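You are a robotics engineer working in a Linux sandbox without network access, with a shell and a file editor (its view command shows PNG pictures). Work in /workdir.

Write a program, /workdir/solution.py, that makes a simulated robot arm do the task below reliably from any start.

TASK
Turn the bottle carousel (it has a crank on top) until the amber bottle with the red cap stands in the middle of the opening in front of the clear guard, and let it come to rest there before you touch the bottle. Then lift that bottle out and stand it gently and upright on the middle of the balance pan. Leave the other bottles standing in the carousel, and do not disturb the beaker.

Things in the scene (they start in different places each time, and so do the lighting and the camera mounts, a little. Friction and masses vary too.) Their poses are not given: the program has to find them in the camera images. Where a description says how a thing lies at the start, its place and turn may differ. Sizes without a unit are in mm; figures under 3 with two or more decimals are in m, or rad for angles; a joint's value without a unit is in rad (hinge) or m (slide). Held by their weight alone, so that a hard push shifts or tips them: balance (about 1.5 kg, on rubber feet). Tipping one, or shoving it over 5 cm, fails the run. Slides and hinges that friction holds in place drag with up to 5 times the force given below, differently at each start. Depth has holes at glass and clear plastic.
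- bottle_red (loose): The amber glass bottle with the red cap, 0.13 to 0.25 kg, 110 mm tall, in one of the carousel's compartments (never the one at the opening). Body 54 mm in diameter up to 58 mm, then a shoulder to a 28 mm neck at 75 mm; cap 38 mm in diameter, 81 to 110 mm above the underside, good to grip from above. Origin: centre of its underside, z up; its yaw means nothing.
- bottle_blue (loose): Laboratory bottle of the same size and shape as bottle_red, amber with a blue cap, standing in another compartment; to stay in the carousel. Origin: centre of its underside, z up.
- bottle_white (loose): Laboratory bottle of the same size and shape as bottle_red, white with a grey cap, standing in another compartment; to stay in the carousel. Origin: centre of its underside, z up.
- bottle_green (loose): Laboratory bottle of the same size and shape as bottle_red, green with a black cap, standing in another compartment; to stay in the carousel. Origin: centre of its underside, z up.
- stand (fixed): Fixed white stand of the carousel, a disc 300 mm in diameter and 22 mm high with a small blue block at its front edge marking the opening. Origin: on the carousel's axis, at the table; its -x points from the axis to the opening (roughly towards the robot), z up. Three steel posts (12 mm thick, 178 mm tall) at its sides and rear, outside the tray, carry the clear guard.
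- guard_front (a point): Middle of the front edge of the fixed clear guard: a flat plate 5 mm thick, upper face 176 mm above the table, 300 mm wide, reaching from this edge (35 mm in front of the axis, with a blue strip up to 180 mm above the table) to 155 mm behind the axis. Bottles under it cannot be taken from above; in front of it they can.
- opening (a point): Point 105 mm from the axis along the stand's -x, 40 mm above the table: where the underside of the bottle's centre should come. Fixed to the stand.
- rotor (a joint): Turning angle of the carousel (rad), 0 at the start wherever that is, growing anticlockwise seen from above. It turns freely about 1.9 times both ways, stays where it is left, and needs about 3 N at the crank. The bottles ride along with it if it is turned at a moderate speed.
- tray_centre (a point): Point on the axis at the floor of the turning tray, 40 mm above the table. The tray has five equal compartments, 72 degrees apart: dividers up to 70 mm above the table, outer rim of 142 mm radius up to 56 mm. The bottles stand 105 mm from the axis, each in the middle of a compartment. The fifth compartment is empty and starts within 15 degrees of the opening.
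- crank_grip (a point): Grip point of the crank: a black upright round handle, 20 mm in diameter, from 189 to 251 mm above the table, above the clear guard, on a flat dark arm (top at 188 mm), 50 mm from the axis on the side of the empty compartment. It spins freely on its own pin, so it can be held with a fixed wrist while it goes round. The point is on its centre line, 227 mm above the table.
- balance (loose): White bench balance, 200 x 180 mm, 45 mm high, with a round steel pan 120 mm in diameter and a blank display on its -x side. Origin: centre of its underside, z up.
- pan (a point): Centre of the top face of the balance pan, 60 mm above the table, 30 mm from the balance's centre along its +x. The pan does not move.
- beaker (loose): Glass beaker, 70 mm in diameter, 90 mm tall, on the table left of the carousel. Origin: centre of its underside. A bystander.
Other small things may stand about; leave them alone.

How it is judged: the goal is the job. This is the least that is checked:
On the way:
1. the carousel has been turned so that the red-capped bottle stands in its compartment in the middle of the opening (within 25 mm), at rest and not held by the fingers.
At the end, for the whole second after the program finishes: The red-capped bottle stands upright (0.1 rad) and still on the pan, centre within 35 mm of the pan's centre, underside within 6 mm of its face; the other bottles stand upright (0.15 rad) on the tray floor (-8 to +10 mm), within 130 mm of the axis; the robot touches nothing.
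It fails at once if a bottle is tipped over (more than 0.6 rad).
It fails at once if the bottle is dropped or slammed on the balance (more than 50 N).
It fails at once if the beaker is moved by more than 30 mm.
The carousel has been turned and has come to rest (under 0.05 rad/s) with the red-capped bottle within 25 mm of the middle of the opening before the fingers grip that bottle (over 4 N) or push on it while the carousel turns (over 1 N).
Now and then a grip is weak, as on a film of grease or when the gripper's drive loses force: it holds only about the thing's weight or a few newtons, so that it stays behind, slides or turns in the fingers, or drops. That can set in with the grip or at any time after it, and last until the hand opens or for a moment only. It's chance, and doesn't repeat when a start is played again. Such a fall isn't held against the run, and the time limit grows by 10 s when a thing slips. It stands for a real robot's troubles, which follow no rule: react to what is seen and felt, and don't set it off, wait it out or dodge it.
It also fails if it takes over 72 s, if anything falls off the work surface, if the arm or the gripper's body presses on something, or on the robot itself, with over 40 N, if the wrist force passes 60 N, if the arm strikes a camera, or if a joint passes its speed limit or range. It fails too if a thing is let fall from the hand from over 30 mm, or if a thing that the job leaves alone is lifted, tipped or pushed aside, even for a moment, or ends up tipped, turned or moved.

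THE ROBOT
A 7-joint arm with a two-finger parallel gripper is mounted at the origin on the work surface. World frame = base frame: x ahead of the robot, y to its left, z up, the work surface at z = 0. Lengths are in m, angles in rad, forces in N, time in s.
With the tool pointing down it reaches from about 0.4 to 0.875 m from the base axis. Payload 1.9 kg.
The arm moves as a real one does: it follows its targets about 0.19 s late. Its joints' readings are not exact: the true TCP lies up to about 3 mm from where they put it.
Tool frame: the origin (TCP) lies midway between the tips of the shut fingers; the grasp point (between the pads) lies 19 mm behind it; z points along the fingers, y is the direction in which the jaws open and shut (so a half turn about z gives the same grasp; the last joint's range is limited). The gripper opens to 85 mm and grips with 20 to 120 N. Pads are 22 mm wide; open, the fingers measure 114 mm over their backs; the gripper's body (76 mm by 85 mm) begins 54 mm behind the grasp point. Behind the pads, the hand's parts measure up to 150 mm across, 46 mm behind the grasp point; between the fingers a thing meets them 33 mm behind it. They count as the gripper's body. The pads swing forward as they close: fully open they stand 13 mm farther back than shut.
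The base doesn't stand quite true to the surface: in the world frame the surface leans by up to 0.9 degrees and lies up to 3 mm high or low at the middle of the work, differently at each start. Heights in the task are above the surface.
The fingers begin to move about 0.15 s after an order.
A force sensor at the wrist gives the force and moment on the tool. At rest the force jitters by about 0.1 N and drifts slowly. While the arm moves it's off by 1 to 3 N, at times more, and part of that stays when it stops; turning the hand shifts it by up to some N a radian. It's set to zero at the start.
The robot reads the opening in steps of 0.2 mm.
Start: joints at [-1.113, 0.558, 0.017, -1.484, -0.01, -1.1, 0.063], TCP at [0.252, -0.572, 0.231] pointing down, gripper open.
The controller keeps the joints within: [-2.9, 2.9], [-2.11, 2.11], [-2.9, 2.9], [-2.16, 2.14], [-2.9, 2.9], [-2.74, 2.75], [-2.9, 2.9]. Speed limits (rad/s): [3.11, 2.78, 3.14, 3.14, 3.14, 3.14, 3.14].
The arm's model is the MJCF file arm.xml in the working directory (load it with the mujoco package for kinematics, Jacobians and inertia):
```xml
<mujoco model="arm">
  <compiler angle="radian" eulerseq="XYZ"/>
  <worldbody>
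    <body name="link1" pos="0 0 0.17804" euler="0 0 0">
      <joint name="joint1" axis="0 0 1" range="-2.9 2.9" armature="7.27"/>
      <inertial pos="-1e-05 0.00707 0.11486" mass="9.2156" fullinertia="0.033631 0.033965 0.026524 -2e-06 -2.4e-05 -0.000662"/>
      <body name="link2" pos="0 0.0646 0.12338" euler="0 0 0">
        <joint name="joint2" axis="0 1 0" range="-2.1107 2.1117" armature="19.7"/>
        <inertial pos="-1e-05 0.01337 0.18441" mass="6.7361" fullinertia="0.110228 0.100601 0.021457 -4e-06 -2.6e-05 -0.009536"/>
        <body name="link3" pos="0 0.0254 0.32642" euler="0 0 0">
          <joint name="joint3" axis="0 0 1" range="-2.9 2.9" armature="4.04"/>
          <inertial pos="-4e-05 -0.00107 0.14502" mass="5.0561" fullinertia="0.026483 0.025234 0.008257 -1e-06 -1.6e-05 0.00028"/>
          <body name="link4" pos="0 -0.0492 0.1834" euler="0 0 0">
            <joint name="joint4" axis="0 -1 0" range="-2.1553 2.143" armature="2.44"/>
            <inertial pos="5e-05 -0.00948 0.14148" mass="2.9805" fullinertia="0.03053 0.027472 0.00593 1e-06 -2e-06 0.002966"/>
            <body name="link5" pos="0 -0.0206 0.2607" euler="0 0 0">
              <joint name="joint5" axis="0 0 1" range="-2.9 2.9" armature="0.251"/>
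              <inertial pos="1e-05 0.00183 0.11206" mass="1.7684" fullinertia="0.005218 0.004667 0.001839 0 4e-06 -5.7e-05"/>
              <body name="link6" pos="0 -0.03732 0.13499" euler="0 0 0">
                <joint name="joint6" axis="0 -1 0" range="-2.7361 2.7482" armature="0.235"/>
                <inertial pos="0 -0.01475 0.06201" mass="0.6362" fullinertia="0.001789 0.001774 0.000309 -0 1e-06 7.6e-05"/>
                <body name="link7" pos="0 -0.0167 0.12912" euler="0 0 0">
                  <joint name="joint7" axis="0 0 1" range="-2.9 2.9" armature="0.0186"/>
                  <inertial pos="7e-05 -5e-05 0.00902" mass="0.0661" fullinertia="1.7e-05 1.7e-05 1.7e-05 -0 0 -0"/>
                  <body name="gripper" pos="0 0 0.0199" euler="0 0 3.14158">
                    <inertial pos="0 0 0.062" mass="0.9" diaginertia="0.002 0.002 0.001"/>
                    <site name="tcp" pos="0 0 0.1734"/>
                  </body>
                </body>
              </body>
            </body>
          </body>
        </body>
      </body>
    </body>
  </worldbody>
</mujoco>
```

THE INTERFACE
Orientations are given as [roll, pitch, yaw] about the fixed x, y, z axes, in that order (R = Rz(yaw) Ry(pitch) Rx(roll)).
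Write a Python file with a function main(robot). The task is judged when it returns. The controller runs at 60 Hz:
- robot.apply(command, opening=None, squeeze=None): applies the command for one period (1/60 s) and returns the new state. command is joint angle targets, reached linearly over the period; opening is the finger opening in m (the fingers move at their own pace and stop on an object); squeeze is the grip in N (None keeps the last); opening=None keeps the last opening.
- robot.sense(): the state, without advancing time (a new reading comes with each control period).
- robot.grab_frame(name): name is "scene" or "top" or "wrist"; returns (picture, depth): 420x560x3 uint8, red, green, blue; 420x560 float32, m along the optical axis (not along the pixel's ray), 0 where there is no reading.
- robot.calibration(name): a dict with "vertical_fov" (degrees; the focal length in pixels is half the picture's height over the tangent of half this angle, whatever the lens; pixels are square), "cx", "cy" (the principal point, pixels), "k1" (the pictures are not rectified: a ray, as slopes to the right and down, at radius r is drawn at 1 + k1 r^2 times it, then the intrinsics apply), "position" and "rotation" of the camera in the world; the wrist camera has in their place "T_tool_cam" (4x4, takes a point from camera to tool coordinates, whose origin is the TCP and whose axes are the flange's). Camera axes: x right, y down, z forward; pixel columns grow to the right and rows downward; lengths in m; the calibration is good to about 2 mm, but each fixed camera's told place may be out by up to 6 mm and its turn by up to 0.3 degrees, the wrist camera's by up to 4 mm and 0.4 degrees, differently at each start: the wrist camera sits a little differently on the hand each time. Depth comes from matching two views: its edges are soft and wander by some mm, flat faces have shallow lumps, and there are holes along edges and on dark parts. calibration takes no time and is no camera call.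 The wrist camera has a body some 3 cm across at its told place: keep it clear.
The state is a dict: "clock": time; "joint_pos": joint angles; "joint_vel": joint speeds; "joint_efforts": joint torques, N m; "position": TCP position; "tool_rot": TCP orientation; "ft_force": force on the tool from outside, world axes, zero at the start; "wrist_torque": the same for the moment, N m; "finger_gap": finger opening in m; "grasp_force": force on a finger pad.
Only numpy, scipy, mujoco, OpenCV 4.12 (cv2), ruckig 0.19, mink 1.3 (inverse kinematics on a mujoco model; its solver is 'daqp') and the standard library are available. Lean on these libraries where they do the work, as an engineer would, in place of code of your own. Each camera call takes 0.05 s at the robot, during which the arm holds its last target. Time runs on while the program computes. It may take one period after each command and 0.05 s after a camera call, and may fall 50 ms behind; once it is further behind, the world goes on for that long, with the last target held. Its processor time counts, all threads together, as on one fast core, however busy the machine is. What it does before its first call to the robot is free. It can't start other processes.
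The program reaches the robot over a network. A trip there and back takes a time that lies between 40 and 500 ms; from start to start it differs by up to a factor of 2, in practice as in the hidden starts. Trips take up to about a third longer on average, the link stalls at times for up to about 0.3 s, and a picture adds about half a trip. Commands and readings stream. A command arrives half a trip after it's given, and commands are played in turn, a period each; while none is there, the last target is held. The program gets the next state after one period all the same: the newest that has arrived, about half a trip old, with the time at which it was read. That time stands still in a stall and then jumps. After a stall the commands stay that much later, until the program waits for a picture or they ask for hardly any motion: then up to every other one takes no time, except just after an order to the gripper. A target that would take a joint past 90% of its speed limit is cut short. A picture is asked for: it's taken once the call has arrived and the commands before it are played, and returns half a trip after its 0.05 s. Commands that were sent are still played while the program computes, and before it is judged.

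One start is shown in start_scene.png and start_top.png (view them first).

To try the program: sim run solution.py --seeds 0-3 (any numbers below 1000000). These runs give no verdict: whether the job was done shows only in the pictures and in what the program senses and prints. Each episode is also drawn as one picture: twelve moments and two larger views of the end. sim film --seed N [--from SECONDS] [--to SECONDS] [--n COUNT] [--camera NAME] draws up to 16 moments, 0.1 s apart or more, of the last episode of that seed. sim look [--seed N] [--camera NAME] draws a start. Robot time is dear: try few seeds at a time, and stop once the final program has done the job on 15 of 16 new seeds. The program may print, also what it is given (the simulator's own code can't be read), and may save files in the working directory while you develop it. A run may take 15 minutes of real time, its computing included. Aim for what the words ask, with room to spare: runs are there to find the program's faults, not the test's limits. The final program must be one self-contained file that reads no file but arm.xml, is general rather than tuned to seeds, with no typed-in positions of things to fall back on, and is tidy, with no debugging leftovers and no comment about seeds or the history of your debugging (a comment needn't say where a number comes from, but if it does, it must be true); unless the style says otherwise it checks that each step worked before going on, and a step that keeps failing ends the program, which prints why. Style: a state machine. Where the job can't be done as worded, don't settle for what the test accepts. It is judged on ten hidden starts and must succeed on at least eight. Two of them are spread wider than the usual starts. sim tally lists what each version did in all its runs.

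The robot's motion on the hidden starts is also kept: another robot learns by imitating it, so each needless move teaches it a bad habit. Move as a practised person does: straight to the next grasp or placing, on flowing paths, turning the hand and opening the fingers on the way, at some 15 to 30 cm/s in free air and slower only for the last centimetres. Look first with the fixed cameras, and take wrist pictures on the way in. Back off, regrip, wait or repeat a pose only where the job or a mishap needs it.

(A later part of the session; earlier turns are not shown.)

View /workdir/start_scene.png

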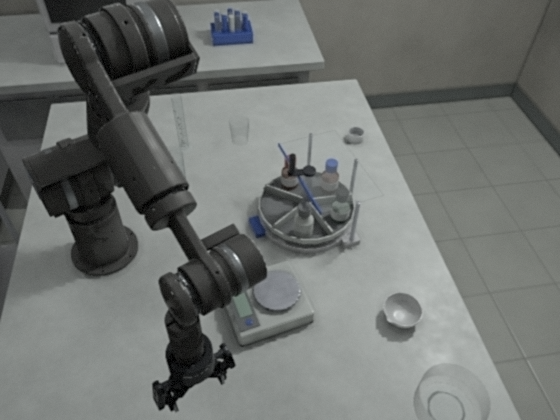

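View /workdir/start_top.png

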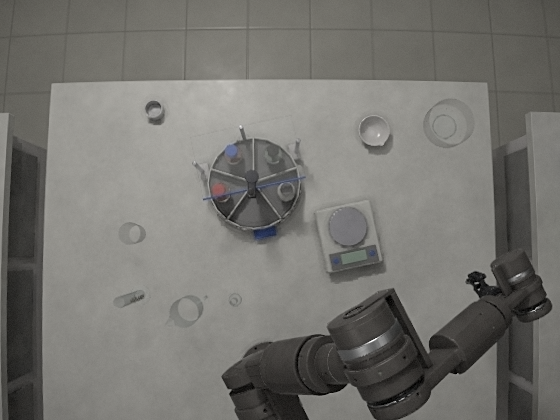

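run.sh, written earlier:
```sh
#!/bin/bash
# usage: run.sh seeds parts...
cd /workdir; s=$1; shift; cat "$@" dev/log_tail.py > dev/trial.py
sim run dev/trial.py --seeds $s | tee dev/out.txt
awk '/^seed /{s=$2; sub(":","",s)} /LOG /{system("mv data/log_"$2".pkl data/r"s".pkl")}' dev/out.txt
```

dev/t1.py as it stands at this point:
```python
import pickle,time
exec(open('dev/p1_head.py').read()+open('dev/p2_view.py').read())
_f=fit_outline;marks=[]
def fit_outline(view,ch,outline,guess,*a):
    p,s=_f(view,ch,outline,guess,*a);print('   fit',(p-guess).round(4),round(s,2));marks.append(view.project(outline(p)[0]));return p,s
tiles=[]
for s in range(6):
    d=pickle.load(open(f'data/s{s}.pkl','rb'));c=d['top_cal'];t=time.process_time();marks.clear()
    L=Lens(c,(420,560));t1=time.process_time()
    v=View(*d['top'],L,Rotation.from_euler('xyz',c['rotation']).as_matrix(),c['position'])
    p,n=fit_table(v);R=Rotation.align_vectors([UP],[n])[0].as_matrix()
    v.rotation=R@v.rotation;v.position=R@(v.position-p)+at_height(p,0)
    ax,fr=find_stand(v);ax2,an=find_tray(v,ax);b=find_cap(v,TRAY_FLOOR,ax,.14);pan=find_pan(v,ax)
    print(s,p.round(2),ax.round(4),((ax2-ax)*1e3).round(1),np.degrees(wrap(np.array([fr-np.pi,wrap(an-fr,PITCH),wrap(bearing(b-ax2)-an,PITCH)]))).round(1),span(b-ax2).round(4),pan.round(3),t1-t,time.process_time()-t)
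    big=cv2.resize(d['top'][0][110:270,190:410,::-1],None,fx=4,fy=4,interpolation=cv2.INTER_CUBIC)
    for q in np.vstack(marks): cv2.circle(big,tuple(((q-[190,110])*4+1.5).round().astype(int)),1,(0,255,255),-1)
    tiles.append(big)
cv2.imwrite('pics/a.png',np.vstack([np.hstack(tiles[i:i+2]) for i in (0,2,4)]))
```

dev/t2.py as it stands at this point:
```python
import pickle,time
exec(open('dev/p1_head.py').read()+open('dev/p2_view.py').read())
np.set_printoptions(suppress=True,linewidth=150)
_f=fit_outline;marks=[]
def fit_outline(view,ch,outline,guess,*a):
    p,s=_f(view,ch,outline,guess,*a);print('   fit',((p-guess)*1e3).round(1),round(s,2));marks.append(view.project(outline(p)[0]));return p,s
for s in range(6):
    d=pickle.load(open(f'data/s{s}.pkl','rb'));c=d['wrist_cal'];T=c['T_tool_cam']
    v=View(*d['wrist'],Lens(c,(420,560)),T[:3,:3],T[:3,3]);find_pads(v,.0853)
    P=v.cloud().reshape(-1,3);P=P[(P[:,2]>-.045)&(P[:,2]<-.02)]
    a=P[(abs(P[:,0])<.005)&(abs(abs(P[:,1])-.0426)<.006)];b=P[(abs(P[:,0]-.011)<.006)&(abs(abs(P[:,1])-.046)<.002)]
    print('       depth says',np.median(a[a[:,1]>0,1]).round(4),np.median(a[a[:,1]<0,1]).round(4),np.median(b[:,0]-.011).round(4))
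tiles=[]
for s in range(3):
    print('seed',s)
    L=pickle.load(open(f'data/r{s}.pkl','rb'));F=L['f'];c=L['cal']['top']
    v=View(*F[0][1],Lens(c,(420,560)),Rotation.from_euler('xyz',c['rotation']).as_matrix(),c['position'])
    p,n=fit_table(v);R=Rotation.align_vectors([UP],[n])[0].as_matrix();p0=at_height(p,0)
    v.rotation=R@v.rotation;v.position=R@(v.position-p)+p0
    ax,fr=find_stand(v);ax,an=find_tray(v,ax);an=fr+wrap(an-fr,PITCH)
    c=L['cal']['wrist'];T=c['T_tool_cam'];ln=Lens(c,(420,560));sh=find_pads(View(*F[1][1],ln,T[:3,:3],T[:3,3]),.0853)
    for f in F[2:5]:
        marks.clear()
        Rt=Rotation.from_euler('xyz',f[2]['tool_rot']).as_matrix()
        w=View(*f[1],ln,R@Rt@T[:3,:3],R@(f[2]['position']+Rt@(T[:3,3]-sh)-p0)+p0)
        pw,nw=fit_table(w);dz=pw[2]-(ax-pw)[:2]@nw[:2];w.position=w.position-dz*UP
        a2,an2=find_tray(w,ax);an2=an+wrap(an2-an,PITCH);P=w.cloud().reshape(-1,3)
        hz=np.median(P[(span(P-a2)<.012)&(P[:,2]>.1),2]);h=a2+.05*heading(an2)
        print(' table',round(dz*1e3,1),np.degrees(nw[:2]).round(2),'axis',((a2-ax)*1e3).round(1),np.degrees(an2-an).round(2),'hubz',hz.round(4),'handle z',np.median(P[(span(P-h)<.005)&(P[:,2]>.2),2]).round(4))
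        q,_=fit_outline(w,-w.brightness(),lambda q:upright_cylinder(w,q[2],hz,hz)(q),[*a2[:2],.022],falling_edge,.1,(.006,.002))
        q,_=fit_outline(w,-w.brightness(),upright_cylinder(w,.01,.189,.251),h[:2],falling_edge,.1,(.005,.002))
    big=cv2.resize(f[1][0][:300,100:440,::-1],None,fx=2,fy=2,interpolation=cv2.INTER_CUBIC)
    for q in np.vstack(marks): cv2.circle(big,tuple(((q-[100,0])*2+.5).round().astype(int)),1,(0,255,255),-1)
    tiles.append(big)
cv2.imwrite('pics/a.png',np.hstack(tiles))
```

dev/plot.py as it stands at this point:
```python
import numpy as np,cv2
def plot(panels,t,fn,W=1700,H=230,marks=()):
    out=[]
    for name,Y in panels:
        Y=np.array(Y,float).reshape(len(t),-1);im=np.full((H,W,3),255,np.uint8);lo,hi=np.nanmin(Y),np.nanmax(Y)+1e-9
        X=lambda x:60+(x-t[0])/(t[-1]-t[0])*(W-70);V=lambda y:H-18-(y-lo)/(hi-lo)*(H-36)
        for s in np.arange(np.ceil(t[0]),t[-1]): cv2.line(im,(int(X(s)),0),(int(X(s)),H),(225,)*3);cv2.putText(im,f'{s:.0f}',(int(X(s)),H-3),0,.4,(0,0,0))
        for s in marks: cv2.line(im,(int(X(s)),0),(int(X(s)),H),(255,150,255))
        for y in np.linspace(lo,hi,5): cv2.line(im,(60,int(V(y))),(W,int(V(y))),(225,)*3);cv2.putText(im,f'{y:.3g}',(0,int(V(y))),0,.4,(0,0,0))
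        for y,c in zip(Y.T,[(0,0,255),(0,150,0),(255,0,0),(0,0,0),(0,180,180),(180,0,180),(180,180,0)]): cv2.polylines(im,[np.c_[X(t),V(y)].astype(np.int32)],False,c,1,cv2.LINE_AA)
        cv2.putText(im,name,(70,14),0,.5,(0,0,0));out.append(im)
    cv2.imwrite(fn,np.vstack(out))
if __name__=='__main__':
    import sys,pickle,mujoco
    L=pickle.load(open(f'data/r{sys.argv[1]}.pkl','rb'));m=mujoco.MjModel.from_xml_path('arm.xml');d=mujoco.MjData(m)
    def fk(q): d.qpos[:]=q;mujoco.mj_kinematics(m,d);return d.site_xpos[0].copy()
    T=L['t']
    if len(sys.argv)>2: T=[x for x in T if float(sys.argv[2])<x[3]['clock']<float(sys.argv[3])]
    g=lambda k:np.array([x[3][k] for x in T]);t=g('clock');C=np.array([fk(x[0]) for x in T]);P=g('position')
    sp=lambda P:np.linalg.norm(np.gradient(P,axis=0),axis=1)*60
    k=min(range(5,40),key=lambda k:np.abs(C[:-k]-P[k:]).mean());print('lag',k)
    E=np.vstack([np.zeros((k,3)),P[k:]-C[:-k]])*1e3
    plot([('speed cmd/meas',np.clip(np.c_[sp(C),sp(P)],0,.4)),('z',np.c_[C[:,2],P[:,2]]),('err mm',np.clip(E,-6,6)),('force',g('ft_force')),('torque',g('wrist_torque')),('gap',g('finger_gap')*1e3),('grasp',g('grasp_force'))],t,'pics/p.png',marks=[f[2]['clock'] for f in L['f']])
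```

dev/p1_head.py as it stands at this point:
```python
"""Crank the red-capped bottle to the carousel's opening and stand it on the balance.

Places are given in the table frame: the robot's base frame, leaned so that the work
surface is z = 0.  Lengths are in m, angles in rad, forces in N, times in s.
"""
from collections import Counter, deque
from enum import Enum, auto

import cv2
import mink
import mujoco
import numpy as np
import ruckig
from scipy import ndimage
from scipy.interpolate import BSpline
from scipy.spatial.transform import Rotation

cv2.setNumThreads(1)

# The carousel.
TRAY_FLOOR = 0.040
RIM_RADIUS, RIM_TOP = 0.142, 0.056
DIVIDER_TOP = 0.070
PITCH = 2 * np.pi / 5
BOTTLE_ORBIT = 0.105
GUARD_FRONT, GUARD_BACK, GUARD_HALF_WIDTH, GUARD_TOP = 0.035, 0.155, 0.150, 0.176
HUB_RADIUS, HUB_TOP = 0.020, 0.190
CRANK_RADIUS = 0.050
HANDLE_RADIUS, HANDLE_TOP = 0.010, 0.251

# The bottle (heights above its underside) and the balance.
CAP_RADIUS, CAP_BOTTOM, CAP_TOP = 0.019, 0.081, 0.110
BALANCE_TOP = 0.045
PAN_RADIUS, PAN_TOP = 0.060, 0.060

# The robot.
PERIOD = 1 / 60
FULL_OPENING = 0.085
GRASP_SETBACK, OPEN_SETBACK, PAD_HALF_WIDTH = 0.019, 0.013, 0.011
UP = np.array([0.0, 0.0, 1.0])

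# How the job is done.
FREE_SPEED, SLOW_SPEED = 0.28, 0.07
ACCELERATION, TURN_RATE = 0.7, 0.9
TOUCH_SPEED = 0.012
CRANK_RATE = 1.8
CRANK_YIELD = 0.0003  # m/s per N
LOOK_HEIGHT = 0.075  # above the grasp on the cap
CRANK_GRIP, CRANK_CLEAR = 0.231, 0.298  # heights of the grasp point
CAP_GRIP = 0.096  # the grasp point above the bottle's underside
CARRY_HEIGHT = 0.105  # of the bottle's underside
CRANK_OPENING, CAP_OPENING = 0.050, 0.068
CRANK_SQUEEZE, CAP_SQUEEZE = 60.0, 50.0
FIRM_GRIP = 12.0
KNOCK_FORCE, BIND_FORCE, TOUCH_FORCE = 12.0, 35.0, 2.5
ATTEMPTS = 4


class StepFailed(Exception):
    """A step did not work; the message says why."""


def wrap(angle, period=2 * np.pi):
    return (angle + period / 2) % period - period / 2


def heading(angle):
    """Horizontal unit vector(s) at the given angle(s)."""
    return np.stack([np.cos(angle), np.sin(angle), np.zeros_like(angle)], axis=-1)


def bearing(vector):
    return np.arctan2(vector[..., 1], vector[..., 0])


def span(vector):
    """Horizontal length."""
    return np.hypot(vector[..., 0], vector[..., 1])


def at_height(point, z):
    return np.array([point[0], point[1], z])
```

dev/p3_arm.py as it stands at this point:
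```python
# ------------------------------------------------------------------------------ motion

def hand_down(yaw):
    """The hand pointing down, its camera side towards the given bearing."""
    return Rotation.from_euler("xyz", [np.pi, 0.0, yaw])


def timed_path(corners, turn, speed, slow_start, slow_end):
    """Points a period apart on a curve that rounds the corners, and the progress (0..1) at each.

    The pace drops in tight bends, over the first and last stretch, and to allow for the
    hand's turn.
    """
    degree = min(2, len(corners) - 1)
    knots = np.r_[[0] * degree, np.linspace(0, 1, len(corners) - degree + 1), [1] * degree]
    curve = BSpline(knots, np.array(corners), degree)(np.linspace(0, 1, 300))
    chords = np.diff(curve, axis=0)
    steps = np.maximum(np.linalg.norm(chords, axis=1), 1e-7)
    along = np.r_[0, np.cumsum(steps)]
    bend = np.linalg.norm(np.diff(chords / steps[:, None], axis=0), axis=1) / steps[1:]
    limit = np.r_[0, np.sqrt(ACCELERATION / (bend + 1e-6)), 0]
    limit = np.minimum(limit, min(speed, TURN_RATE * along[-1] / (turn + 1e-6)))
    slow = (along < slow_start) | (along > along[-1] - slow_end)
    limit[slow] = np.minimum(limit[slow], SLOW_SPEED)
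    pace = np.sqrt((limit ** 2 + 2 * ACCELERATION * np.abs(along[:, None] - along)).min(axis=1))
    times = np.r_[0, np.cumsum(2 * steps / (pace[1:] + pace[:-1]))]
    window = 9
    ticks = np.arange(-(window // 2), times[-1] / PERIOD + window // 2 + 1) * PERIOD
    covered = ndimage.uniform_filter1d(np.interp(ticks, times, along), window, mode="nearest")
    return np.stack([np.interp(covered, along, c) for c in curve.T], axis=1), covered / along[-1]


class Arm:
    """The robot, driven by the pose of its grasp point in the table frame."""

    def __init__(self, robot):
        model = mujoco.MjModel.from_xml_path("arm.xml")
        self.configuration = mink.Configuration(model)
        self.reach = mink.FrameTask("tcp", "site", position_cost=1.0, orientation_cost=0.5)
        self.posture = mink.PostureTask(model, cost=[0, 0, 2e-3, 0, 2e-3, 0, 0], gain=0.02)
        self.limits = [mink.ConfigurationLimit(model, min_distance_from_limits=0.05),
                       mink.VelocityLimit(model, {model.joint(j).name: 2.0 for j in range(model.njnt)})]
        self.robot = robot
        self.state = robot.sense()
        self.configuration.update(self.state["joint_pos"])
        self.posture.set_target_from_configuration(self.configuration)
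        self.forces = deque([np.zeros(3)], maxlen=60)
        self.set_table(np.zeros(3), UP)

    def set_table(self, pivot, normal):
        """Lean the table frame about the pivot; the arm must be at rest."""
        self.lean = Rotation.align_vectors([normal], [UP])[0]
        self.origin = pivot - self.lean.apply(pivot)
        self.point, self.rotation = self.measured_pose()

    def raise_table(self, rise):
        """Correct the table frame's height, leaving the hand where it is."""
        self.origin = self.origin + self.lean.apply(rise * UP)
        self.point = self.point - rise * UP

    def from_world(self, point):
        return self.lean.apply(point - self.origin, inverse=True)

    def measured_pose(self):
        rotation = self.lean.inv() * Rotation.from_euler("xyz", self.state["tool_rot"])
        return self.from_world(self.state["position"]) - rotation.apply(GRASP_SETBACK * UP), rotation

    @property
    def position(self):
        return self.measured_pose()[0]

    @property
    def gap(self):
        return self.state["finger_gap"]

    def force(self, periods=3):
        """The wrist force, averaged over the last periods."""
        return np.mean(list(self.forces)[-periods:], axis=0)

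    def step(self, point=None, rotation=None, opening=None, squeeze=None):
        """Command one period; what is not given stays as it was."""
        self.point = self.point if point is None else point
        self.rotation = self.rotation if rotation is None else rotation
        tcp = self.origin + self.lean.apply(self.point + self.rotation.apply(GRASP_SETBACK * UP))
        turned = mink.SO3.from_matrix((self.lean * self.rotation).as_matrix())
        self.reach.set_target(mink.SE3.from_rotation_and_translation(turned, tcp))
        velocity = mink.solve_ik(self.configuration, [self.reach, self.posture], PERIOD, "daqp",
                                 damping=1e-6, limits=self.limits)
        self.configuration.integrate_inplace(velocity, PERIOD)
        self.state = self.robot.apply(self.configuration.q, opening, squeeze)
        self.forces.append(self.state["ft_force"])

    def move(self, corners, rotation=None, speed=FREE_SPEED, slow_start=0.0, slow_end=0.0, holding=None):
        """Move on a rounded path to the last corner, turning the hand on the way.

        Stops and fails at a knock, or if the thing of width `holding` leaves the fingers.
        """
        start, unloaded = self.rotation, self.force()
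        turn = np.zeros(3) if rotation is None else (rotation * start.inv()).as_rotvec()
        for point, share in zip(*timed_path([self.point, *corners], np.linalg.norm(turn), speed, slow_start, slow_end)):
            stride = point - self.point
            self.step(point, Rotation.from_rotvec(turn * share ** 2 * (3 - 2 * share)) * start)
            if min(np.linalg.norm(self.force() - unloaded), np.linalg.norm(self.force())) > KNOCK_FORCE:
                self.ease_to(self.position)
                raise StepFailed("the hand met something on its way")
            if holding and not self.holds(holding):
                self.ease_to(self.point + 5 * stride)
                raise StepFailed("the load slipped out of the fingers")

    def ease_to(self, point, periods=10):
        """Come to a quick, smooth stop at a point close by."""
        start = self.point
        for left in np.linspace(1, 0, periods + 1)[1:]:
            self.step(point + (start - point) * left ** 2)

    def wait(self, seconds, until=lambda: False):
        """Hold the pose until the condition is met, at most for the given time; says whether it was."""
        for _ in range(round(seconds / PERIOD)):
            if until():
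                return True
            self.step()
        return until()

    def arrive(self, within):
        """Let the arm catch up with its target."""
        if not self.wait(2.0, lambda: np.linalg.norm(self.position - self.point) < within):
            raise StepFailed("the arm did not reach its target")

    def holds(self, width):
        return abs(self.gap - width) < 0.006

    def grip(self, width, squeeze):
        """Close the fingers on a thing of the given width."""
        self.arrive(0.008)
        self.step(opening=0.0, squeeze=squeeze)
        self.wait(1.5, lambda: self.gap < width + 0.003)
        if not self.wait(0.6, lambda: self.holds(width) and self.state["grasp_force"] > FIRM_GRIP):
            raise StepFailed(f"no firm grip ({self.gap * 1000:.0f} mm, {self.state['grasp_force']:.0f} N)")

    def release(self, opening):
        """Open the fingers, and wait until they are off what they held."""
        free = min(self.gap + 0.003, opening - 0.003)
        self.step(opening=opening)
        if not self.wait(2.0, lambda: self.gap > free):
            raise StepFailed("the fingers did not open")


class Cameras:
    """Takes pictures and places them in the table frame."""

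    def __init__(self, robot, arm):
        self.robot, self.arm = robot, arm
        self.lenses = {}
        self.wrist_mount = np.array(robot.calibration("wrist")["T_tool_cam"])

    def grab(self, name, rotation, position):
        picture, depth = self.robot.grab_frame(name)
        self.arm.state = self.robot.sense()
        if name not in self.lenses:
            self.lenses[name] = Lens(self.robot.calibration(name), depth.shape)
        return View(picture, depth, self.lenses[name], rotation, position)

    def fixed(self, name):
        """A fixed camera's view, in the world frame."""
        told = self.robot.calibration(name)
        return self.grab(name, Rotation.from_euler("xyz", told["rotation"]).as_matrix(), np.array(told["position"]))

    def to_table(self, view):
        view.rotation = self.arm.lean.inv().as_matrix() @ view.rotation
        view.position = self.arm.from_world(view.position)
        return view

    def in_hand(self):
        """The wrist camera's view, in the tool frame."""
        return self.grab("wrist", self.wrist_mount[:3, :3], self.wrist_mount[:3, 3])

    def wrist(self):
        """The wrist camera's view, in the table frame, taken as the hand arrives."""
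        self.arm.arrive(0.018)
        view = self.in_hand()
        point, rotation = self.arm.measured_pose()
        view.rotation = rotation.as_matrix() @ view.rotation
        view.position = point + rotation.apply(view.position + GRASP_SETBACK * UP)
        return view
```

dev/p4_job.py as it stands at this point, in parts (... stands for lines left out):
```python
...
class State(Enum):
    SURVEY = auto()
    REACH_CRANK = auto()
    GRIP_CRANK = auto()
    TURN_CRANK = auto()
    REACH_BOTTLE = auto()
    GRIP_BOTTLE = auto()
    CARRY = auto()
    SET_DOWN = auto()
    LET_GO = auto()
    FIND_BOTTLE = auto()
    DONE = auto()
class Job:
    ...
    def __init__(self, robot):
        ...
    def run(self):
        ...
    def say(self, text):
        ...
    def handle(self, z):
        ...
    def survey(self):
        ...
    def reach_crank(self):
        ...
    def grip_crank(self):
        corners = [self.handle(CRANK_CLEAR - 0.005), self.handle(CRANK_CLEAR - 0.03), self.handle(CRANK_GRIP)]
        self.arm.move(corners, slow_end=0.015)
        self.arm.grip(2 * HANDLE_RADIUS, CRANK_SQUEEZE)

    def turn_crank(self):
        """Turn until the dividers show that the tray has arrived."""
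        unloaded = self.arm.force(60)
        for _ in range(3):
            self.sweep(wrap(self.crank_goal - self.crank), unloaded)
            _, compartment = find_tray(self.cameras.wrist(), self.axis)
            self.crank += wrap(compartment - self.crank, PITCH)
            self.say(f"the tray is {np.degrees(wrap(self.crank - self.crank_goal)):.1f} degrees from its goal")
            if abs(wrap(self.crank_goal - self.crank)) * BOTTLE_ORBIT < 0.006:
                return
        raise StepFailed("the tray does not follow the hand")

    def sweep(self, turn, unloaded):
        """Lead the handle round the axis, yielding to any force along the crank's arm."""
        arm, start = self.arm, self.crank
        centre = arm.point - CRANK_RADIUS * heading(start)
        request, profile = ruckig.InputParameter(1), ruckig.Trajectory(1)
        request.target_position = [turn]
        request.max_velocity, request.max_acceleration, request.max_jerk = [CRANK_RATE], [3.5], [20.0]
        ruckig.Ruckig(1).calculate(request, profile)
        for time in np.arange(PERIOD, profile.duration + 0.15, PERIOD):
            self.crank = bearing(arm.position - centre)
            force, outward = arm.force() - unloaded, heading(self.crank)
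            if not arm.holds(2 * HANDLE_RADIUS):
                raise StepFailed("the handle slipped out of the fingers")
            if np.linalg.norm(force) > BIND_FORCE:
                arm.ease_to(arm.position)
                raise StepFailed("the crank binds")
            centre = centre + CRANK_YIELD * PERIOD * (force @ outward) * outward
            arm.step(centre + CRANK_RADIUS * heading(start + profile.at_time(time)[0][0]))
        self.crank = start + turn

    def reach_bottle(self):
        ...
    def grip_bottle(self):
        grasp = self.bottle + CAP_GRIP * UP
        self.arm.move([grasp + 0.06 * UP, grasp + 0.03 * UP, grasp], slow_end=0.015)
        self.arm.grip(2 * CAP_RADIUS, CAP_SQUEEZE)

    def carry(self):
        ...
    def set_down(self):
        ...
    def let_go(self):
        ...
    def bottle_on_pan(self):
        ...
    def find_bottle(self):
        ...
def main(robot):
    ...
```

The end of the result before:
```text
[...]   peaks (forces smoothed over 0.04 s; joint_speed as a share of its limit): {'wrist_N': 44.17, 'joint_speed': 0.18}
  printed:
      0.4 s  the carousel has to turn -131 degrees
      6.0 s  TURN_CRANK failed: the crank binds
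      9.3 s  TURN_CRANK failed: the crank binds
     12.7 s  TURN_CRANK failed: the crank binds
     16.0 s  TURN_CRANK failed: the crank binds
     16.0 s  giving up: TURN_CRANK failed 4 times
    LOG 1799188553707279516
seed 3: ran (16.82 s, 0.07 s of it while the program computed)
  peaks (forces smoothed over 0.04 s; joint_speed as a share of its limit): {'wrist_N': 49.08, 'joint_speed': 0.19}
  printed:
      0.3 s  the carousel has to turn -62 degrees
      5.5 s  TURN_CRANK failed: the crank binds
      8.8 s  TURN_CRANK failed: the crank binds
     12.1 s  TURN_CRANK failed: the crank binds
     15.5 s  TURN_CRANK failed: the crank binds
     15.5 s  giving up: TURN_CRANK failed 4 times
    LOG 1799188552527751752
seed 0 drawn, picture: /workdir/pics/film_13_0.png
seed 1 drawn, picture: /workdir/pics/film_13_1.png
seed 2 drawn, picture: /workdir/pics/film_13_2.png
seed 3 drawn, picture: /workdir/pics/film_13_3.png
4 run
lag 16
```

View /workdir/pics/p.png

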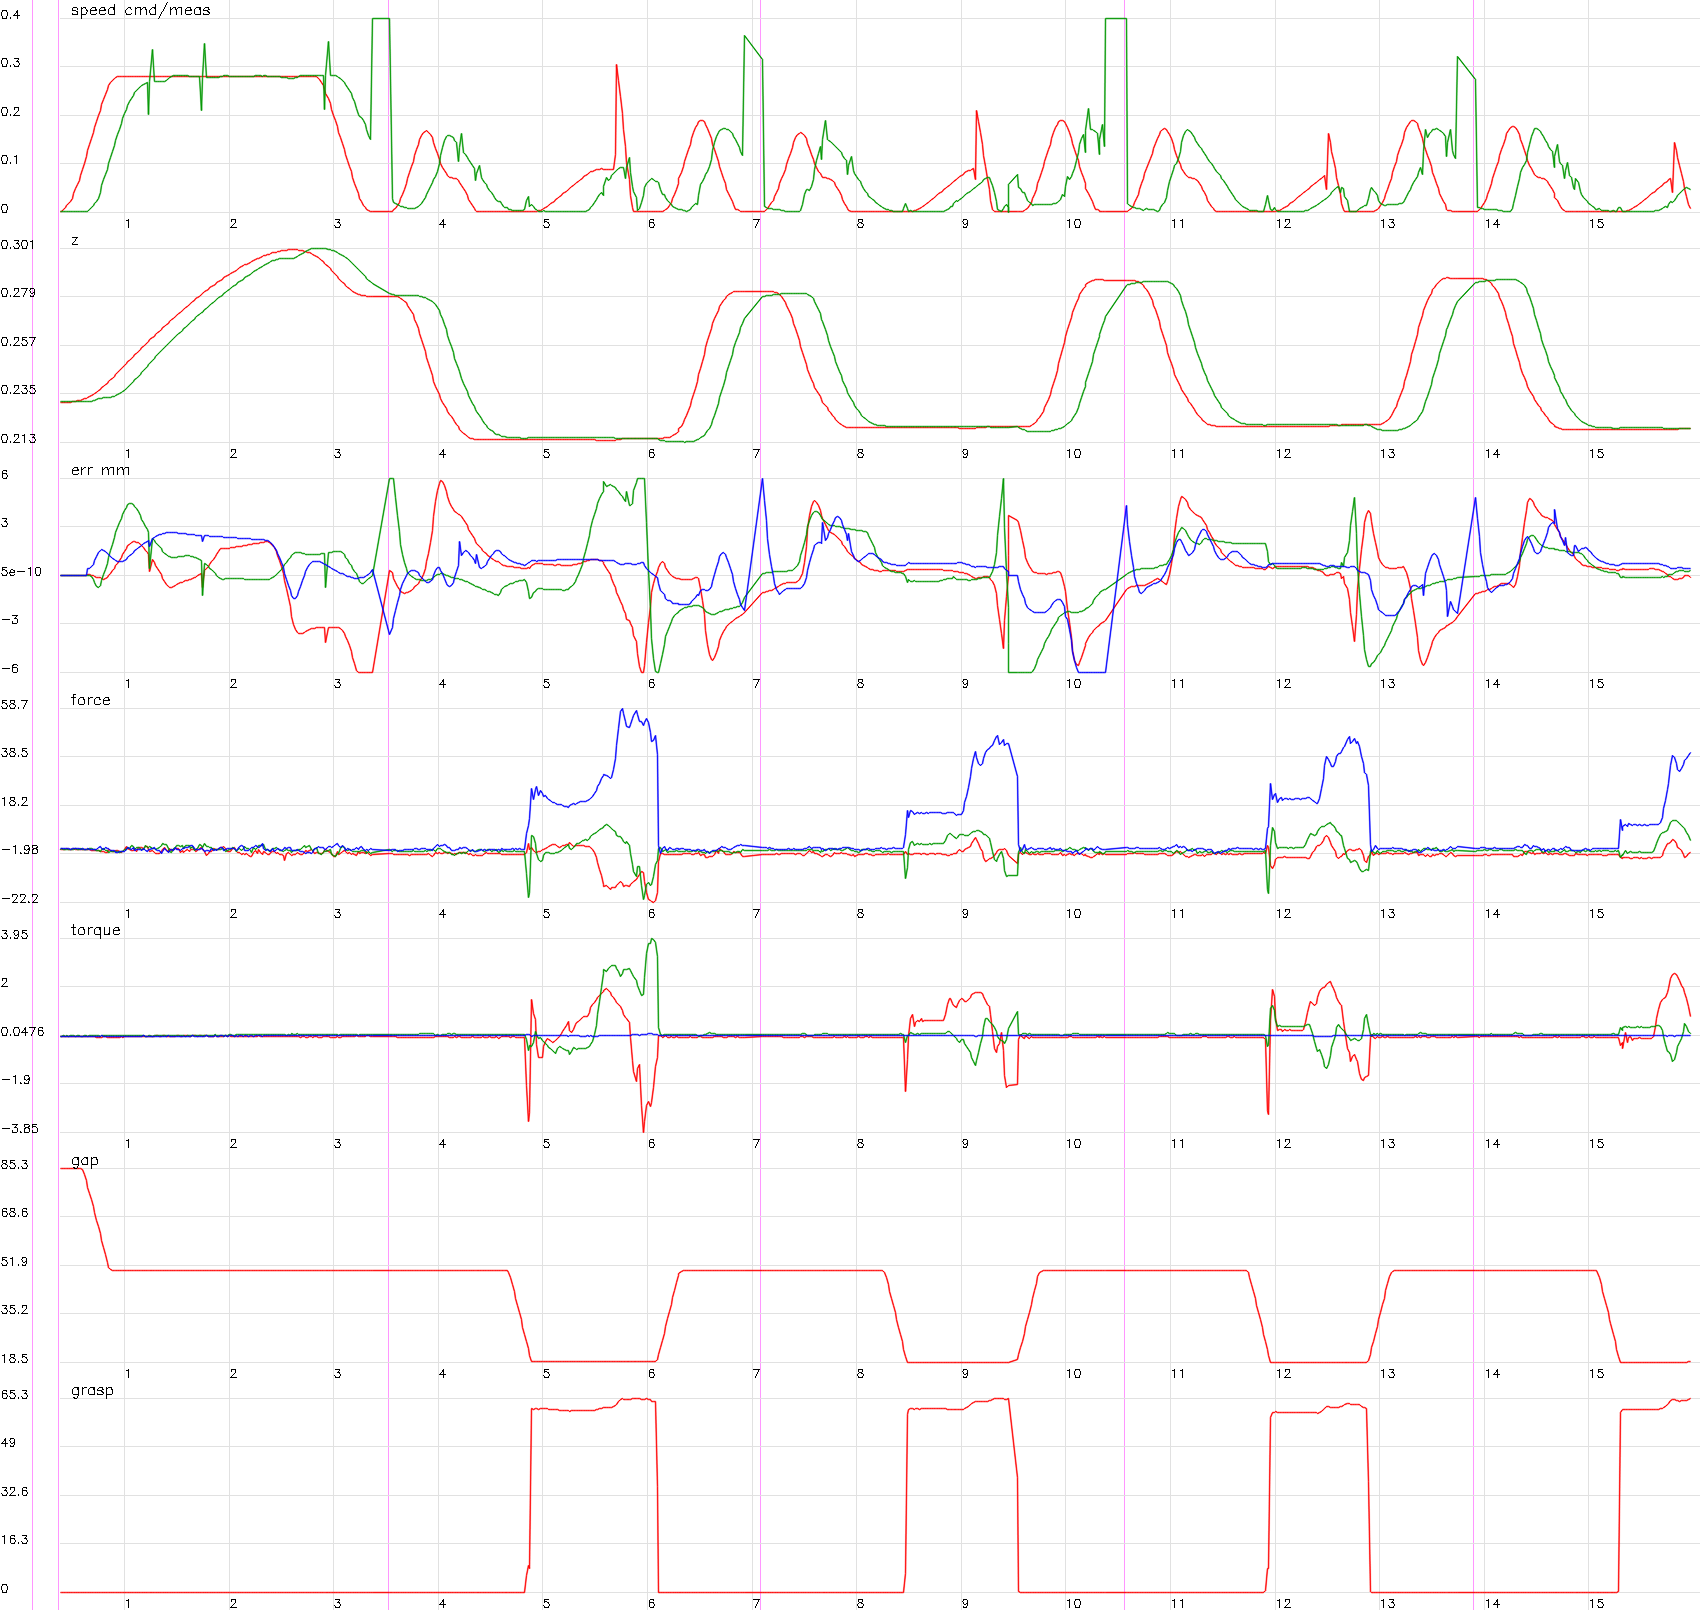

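```bash
cd /workdir; cat > dev/t3.py <<'E'
import pickle,sys
sys.path.insert(0,'dev');from plot import plot
exec(open('dev/p1_head.py').read()+open('dev/p2_view.py').read())
np.set_printoptions(suppress=True,linewidth=150)
m=mujoco.MjModel.from_xml_path('arm.xml');d=mujoco.MjData(m)
def J(q):
    d.qpos[:]=q;mujoco.mj_forward(m,d);j=np.zeros((3,7));mujoco.mj_jacSite(m,d,j,None,0);return j,d.qfrc_bias.copy()
for s in range(4):
    L=pickle.load(open(f'data/r{s}.pkl','rb'));F=L['f'];c=L['cal']['wrist'];T=c['T_tool_cam'];ln=Lens(c,(420,560))
    for f in F[2:]:
        Rt=Rotation.from_euler('xyz',f[2]['tool_rot']).as_matrix()
        w=View(*f[1],ln,Rt@T[:3,:3],f[2]['position']+Rt@T[:3,3]);p,n=fit_table(w);ax=at_height(F[2][2]['position']+[.05,0,0],0);r=(p-ax)@n;w.position-=r*UP
        h=find_hub(w,ax);print(s,round(r*1e3,1),(h*1e3).round(1),'v',(J(f[2]['joint_pos'])[0]@f[2]['joint_vel']*1e3).round(0),'prev',((L['t'][f[3]-1][3]['position']-f[2]['position'])*1e3).round(1),round(f[2]['clock']-L['t'][f[3]-1][3]['clock'],3))
L=pickle.load(open(f'data/r0.pkl','rb'));T=L['t'];g=lambda k:np.array([x[3][k] for x in T]);t=g('clock');C=np.array([x[0] for x in T]);Q=g('joint_pos')
G=np.array([J(q)[1] for q in Q]);k=(t>3.5)&(t<10)
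E=np.roll(C,16,0)-Q;tau=g('joint_efforts')-G
print(Q[k][60],J(Q[k][60])[0].round(2))
plot([('e mrad 1,2,4,6',np.clip(E[k][:,[0,1,3,5]]*1e3,-12,12)),('tau',tau[k][:,[0,1,3,5]]),('vel',g('joint_vel')[k][:,[0,1,3,5]]),('F',g('ft_force')[k]),('z',np.clip(g('position')[k,2],.212,.221)*1e3)],t[k],'pics/p.png',H=300)
E
python3 dev/t3.py
```

View /workdir/pics/p.png

```text
0 2.0 [571.   30.8   0. ] v [ 25.  12. -16.] prev [ -7.4 -10.7   4.7] 0.158
0 7.6 [568.7  27.6   0. ] v [ 2.  1. 21.] prev [-1.2 -1.5 -9.8] 0.158
0 8.5 [569.   27.6   0. ] v [ 7.  4. 27.] prev [ -1.8  -0.8 -13.5] 0.175
0 7.0 [568.9  26.7   0. ] v [ 3. -0. 17.] prev [-1.4 -0.1 -8.6] 0.158
1 -1.6 [611.3 145.2   0. ] v [17.  1. -7.] prev [ -7.1 -11.8   6. ] 0.208
1 2.9 [610.1 143.5   0. ] v [ 1.  0. 13.] prev [-1.3  0.3 -9.5] 0.175
1 2.6 [609.6 145.6   0. ] v [-2.  9. 11.] prev [ -0.9  -1.9 -10.1] 0.183
1 2.5 [609.8 145.5   0. ] v [-0.  4. 14.] prev [ -0.9  -1.7 -10. ] 0.175
2 -4.3 [584.8 107.9   0. ] v [ 17.   5. -11.] prev [ -5.9 -11.8   5.3] 0.183
2 1.3 [583.4 105.1   0. ] v [ 1.  1. 17.] prev [ -1.   -0.4 -10.9] 0.175
2 1.1 [583.4 105.    0. ] v [ 3.  0. 20.] prev [ -1.5  -0.1 -15. ] 0.2
2 1.1 [583.6 104.4   0. ] v [ 5. -6. 20.] prev [ -1.8   0.9 -11.9] 0.175
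3 -0.4 [550.6  49.7   0. ] v [ 27.  26. -18.] prev [-6.  -9.5  3.7] 0.133
3 4.7 [548.5  46.1   0. ] v [ 3.  1. 26.] prev [-1.1 -0.3 -8.1] 0.133
3 4.6 [548.9  46.2   0. ] v [ 4. -0. 19.] prev [-1.4 -0.1 -7.8] 0.142
3 5.4 [549.4  46.4   0. ] v [ 8.  1. 32.] prev [ -1.7  -0.1 -14.4] 0.175
[ 0.10109948  0.39937382  0.04808906 -1.7924796  -0.0157211  -0.94995849 -0.0110652 ] [[-0.04 -0.08  0.04  0.55 -0.07  0.32  0.  ]
 [ 0.52 -0.01  0.52  0.07  0.25  0.05  0.  ]
 [ 0.   -0.53 -0.04  0.32 -0.04  0.    0.  ]]
```

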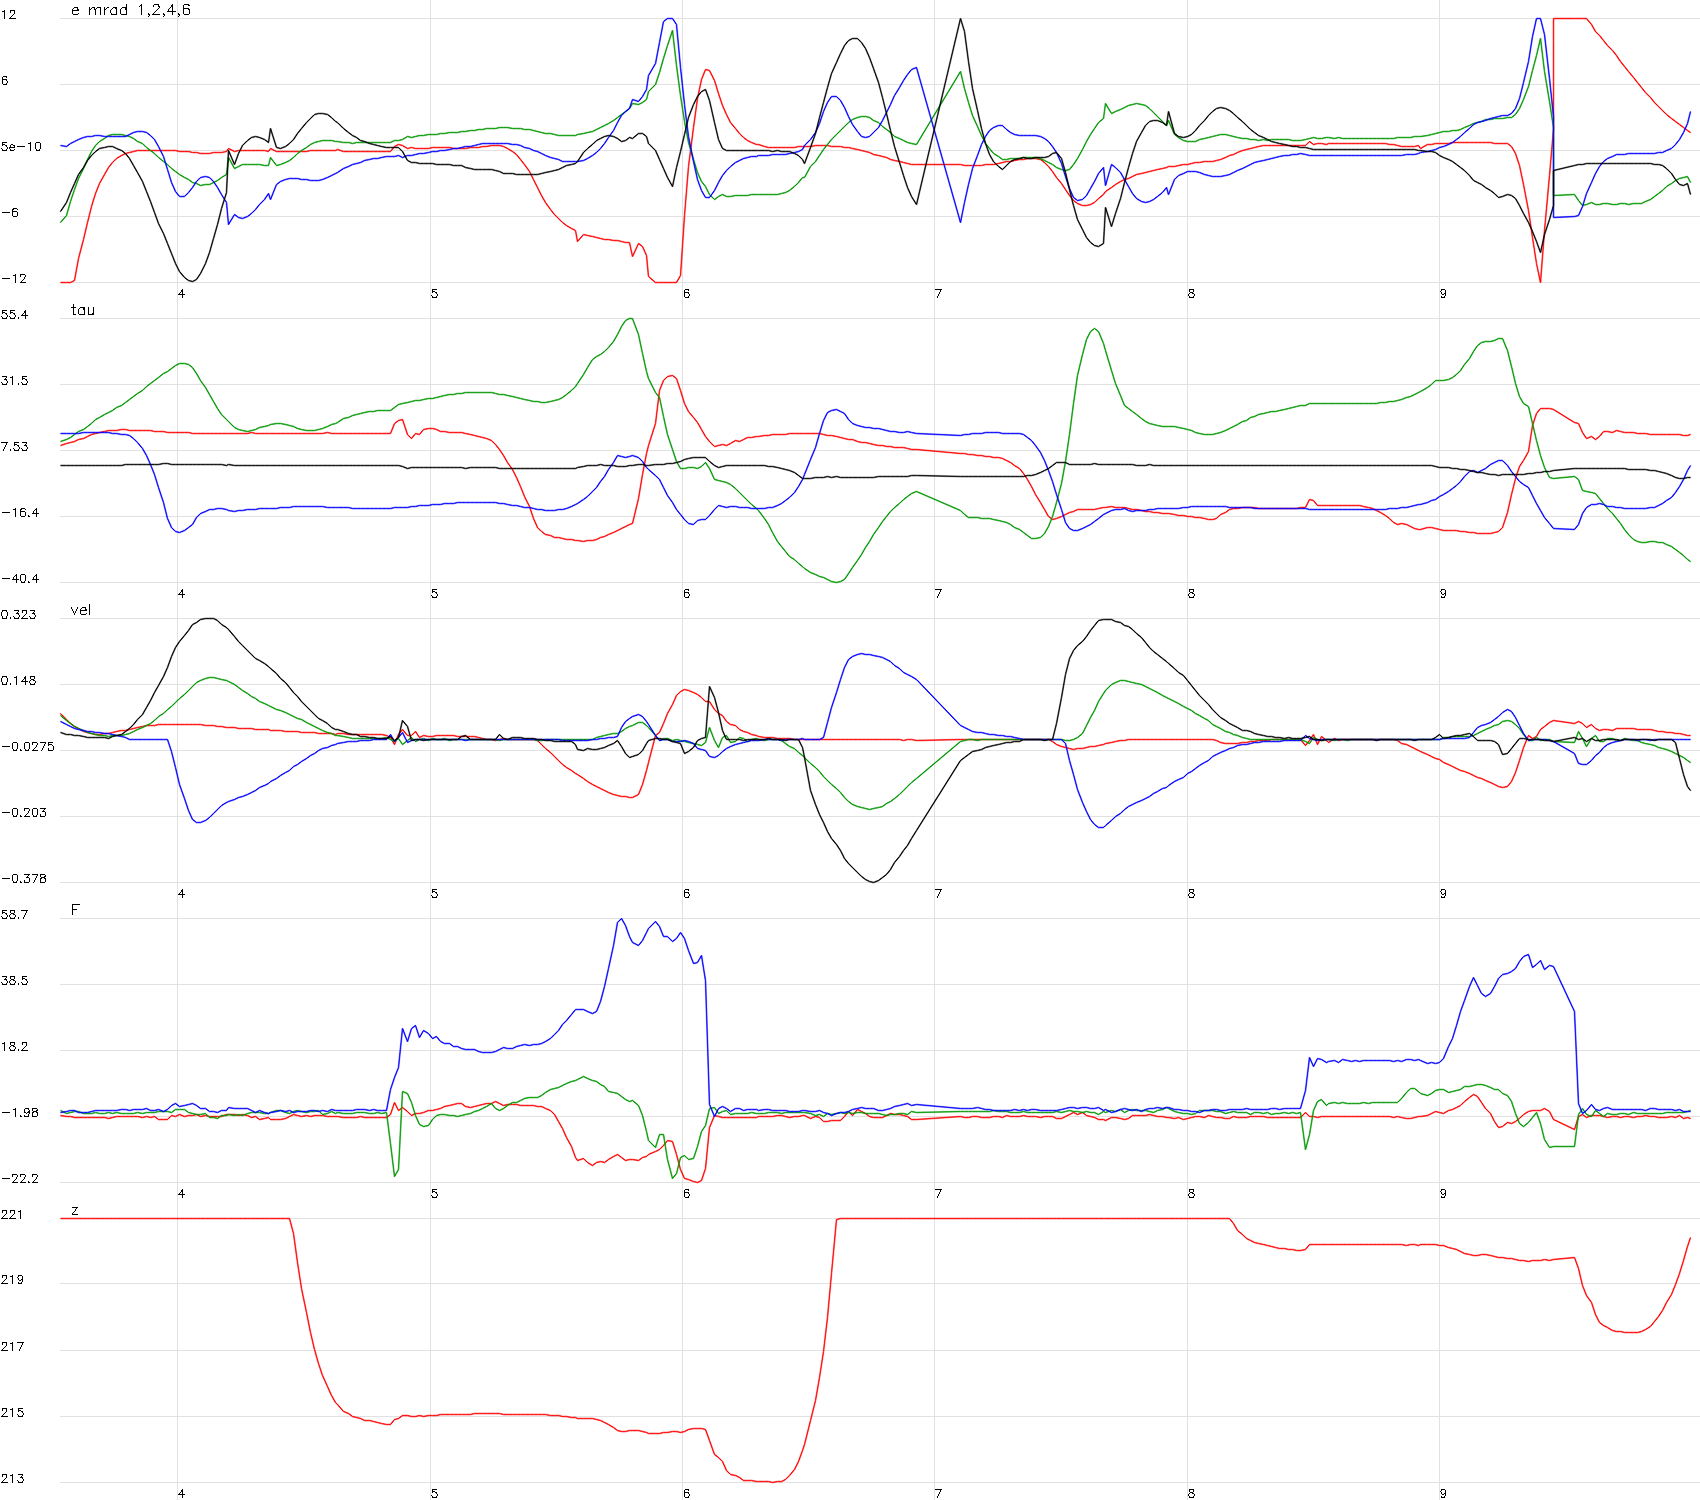

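```bash
cd /workdir; cat > dev/ed.py <<'E'
def rep(f,*pairs):
    f='/workdir/dev/'+f;s=open(f).read()
    for a,b in zip(pairs[::2],pairs[1::2]):
        assert s.count(a)==1,(s.count(a),a);s=s.replace(a,b)
    open(f,'w').write(s)
E
cd dev; python3 - <<'E'
from ed import rep
rep('p1_head.py','CRANK_YIELD = 0.0003  # m/s per N','RADIAL_YIELD, VERTICAL_YIELD = 3e-4, 1e-4  # m/s per N, while cranking','60.0, 50.0','22.0, 45.0','FIRM_GRIP = 12.0','FIRM_GRIP = 10.0')
rep('p3_arm.py','''        self.arm.arrive(0.018)
        view = self.in_hand()
        point, rotation = self.arm.measured_pose()
''','''        self.arm.arrive(0.010)
        before = self.arm.position
        view = self.in_hand()
        after, rotation = self.arm.measured_pose()
        point = (before + 2 * after) / 3  # the picture is taken between the two readings
''','self.arrive(0.008)','self.arrive(0.006)')
rep('p4_job.py','centre = arm.point - CRANK','centre = at_height(arm.point, arm.position[2]) - CRANK','centre + CRANK_YIELD * PERIOD * (force @ outward) * outward','centre + PERIOD * (RADIAL_YIELD * (force @ outward) * outward + VERTICAL_YIELD * force[2] * UP)','self.arm.force(60)','self.unloaded','''slow_end=0.015)
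        self.arm.grip(2 * HANDLE''','''slow_end=0.015)
        self.unloaded = self.arm.force(30)
        self.arm.grip(2 * HANDLE''')
E
cd ..; dev/run.sh 0-1 dev/p[1234]_*.py; python3 dev/plot.py 0
```

View /workdir/pics/p.png

```text
seed 0: ran (42.24 s, 0.13 s of it while the program computed)
  peaks (forces smoothed over 0.04 s; joint_speed as a share of its limit): {'wrist_N': 43.96, 'joint_speed': 0.2}
  printed:
      0.4 s  the carousel has to turn 138 degrees
      6.0 s  TURN_CRANK failed: the crank binds
     10.9 s  the tray is -8.0 degrees from its goal
     11.8 s  the tray is 2.0 degrees from its goal
     14.1 s  REACH_BOTTLE failed: the red cap is not in view
     18.1 s  the tray is 2.2 degrees from its goal
     20.4 s  REACH_BOTTLE failed: the red cap is not in view
     24.5 s  the tray is 2.2 degrees from its goal
     26.8 s  the bottle stands 9 mm from the middle of the opening
     28.9 s  CARRY failed: the hand met something on its way
     32.3 s  CARRY failed: the hand met something on its way
     38.3 s  hang [-0.0015  0.0007 -0.095 ]
     39.4 s  touch [ 0.0003 -0.0003  0.0017]
     40.8 s  end [-0.0096 -0.0012  0.0002]
     40.8 s  done: the bottle stands 10 mm from the middle of the pan
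    LOG 1799188780045960526
seed 1: ran (18.53 s, 0.07 s of it while the program computed)
  peaks (forces smoothed over 0.04 s; joint_speed as a share of its limit): {'wrist_N': 50.33, 'joint_speed': 0.18}
  printed:
      0.4 s  the carousel has to turn -141 degrees
      6.8 s  TURN_CRANK failed: the crank binds
     10.3 s  TURN_CRANK failed: the crank binds
     13.7 s  TURN_CRANK failed: the crank binds
     17.1 s  TURN_CRANK failed: the crank binds
     17.1 s  giving up: TURN_CRANK failed 4 times
    LOG 1799188752681634254
seed 0 drawn, picture: /workdir/pics/film_15_0.png
seed 1 drawn, picture: /workdir/pics/film_15_1.png
2 run
lag 16
```

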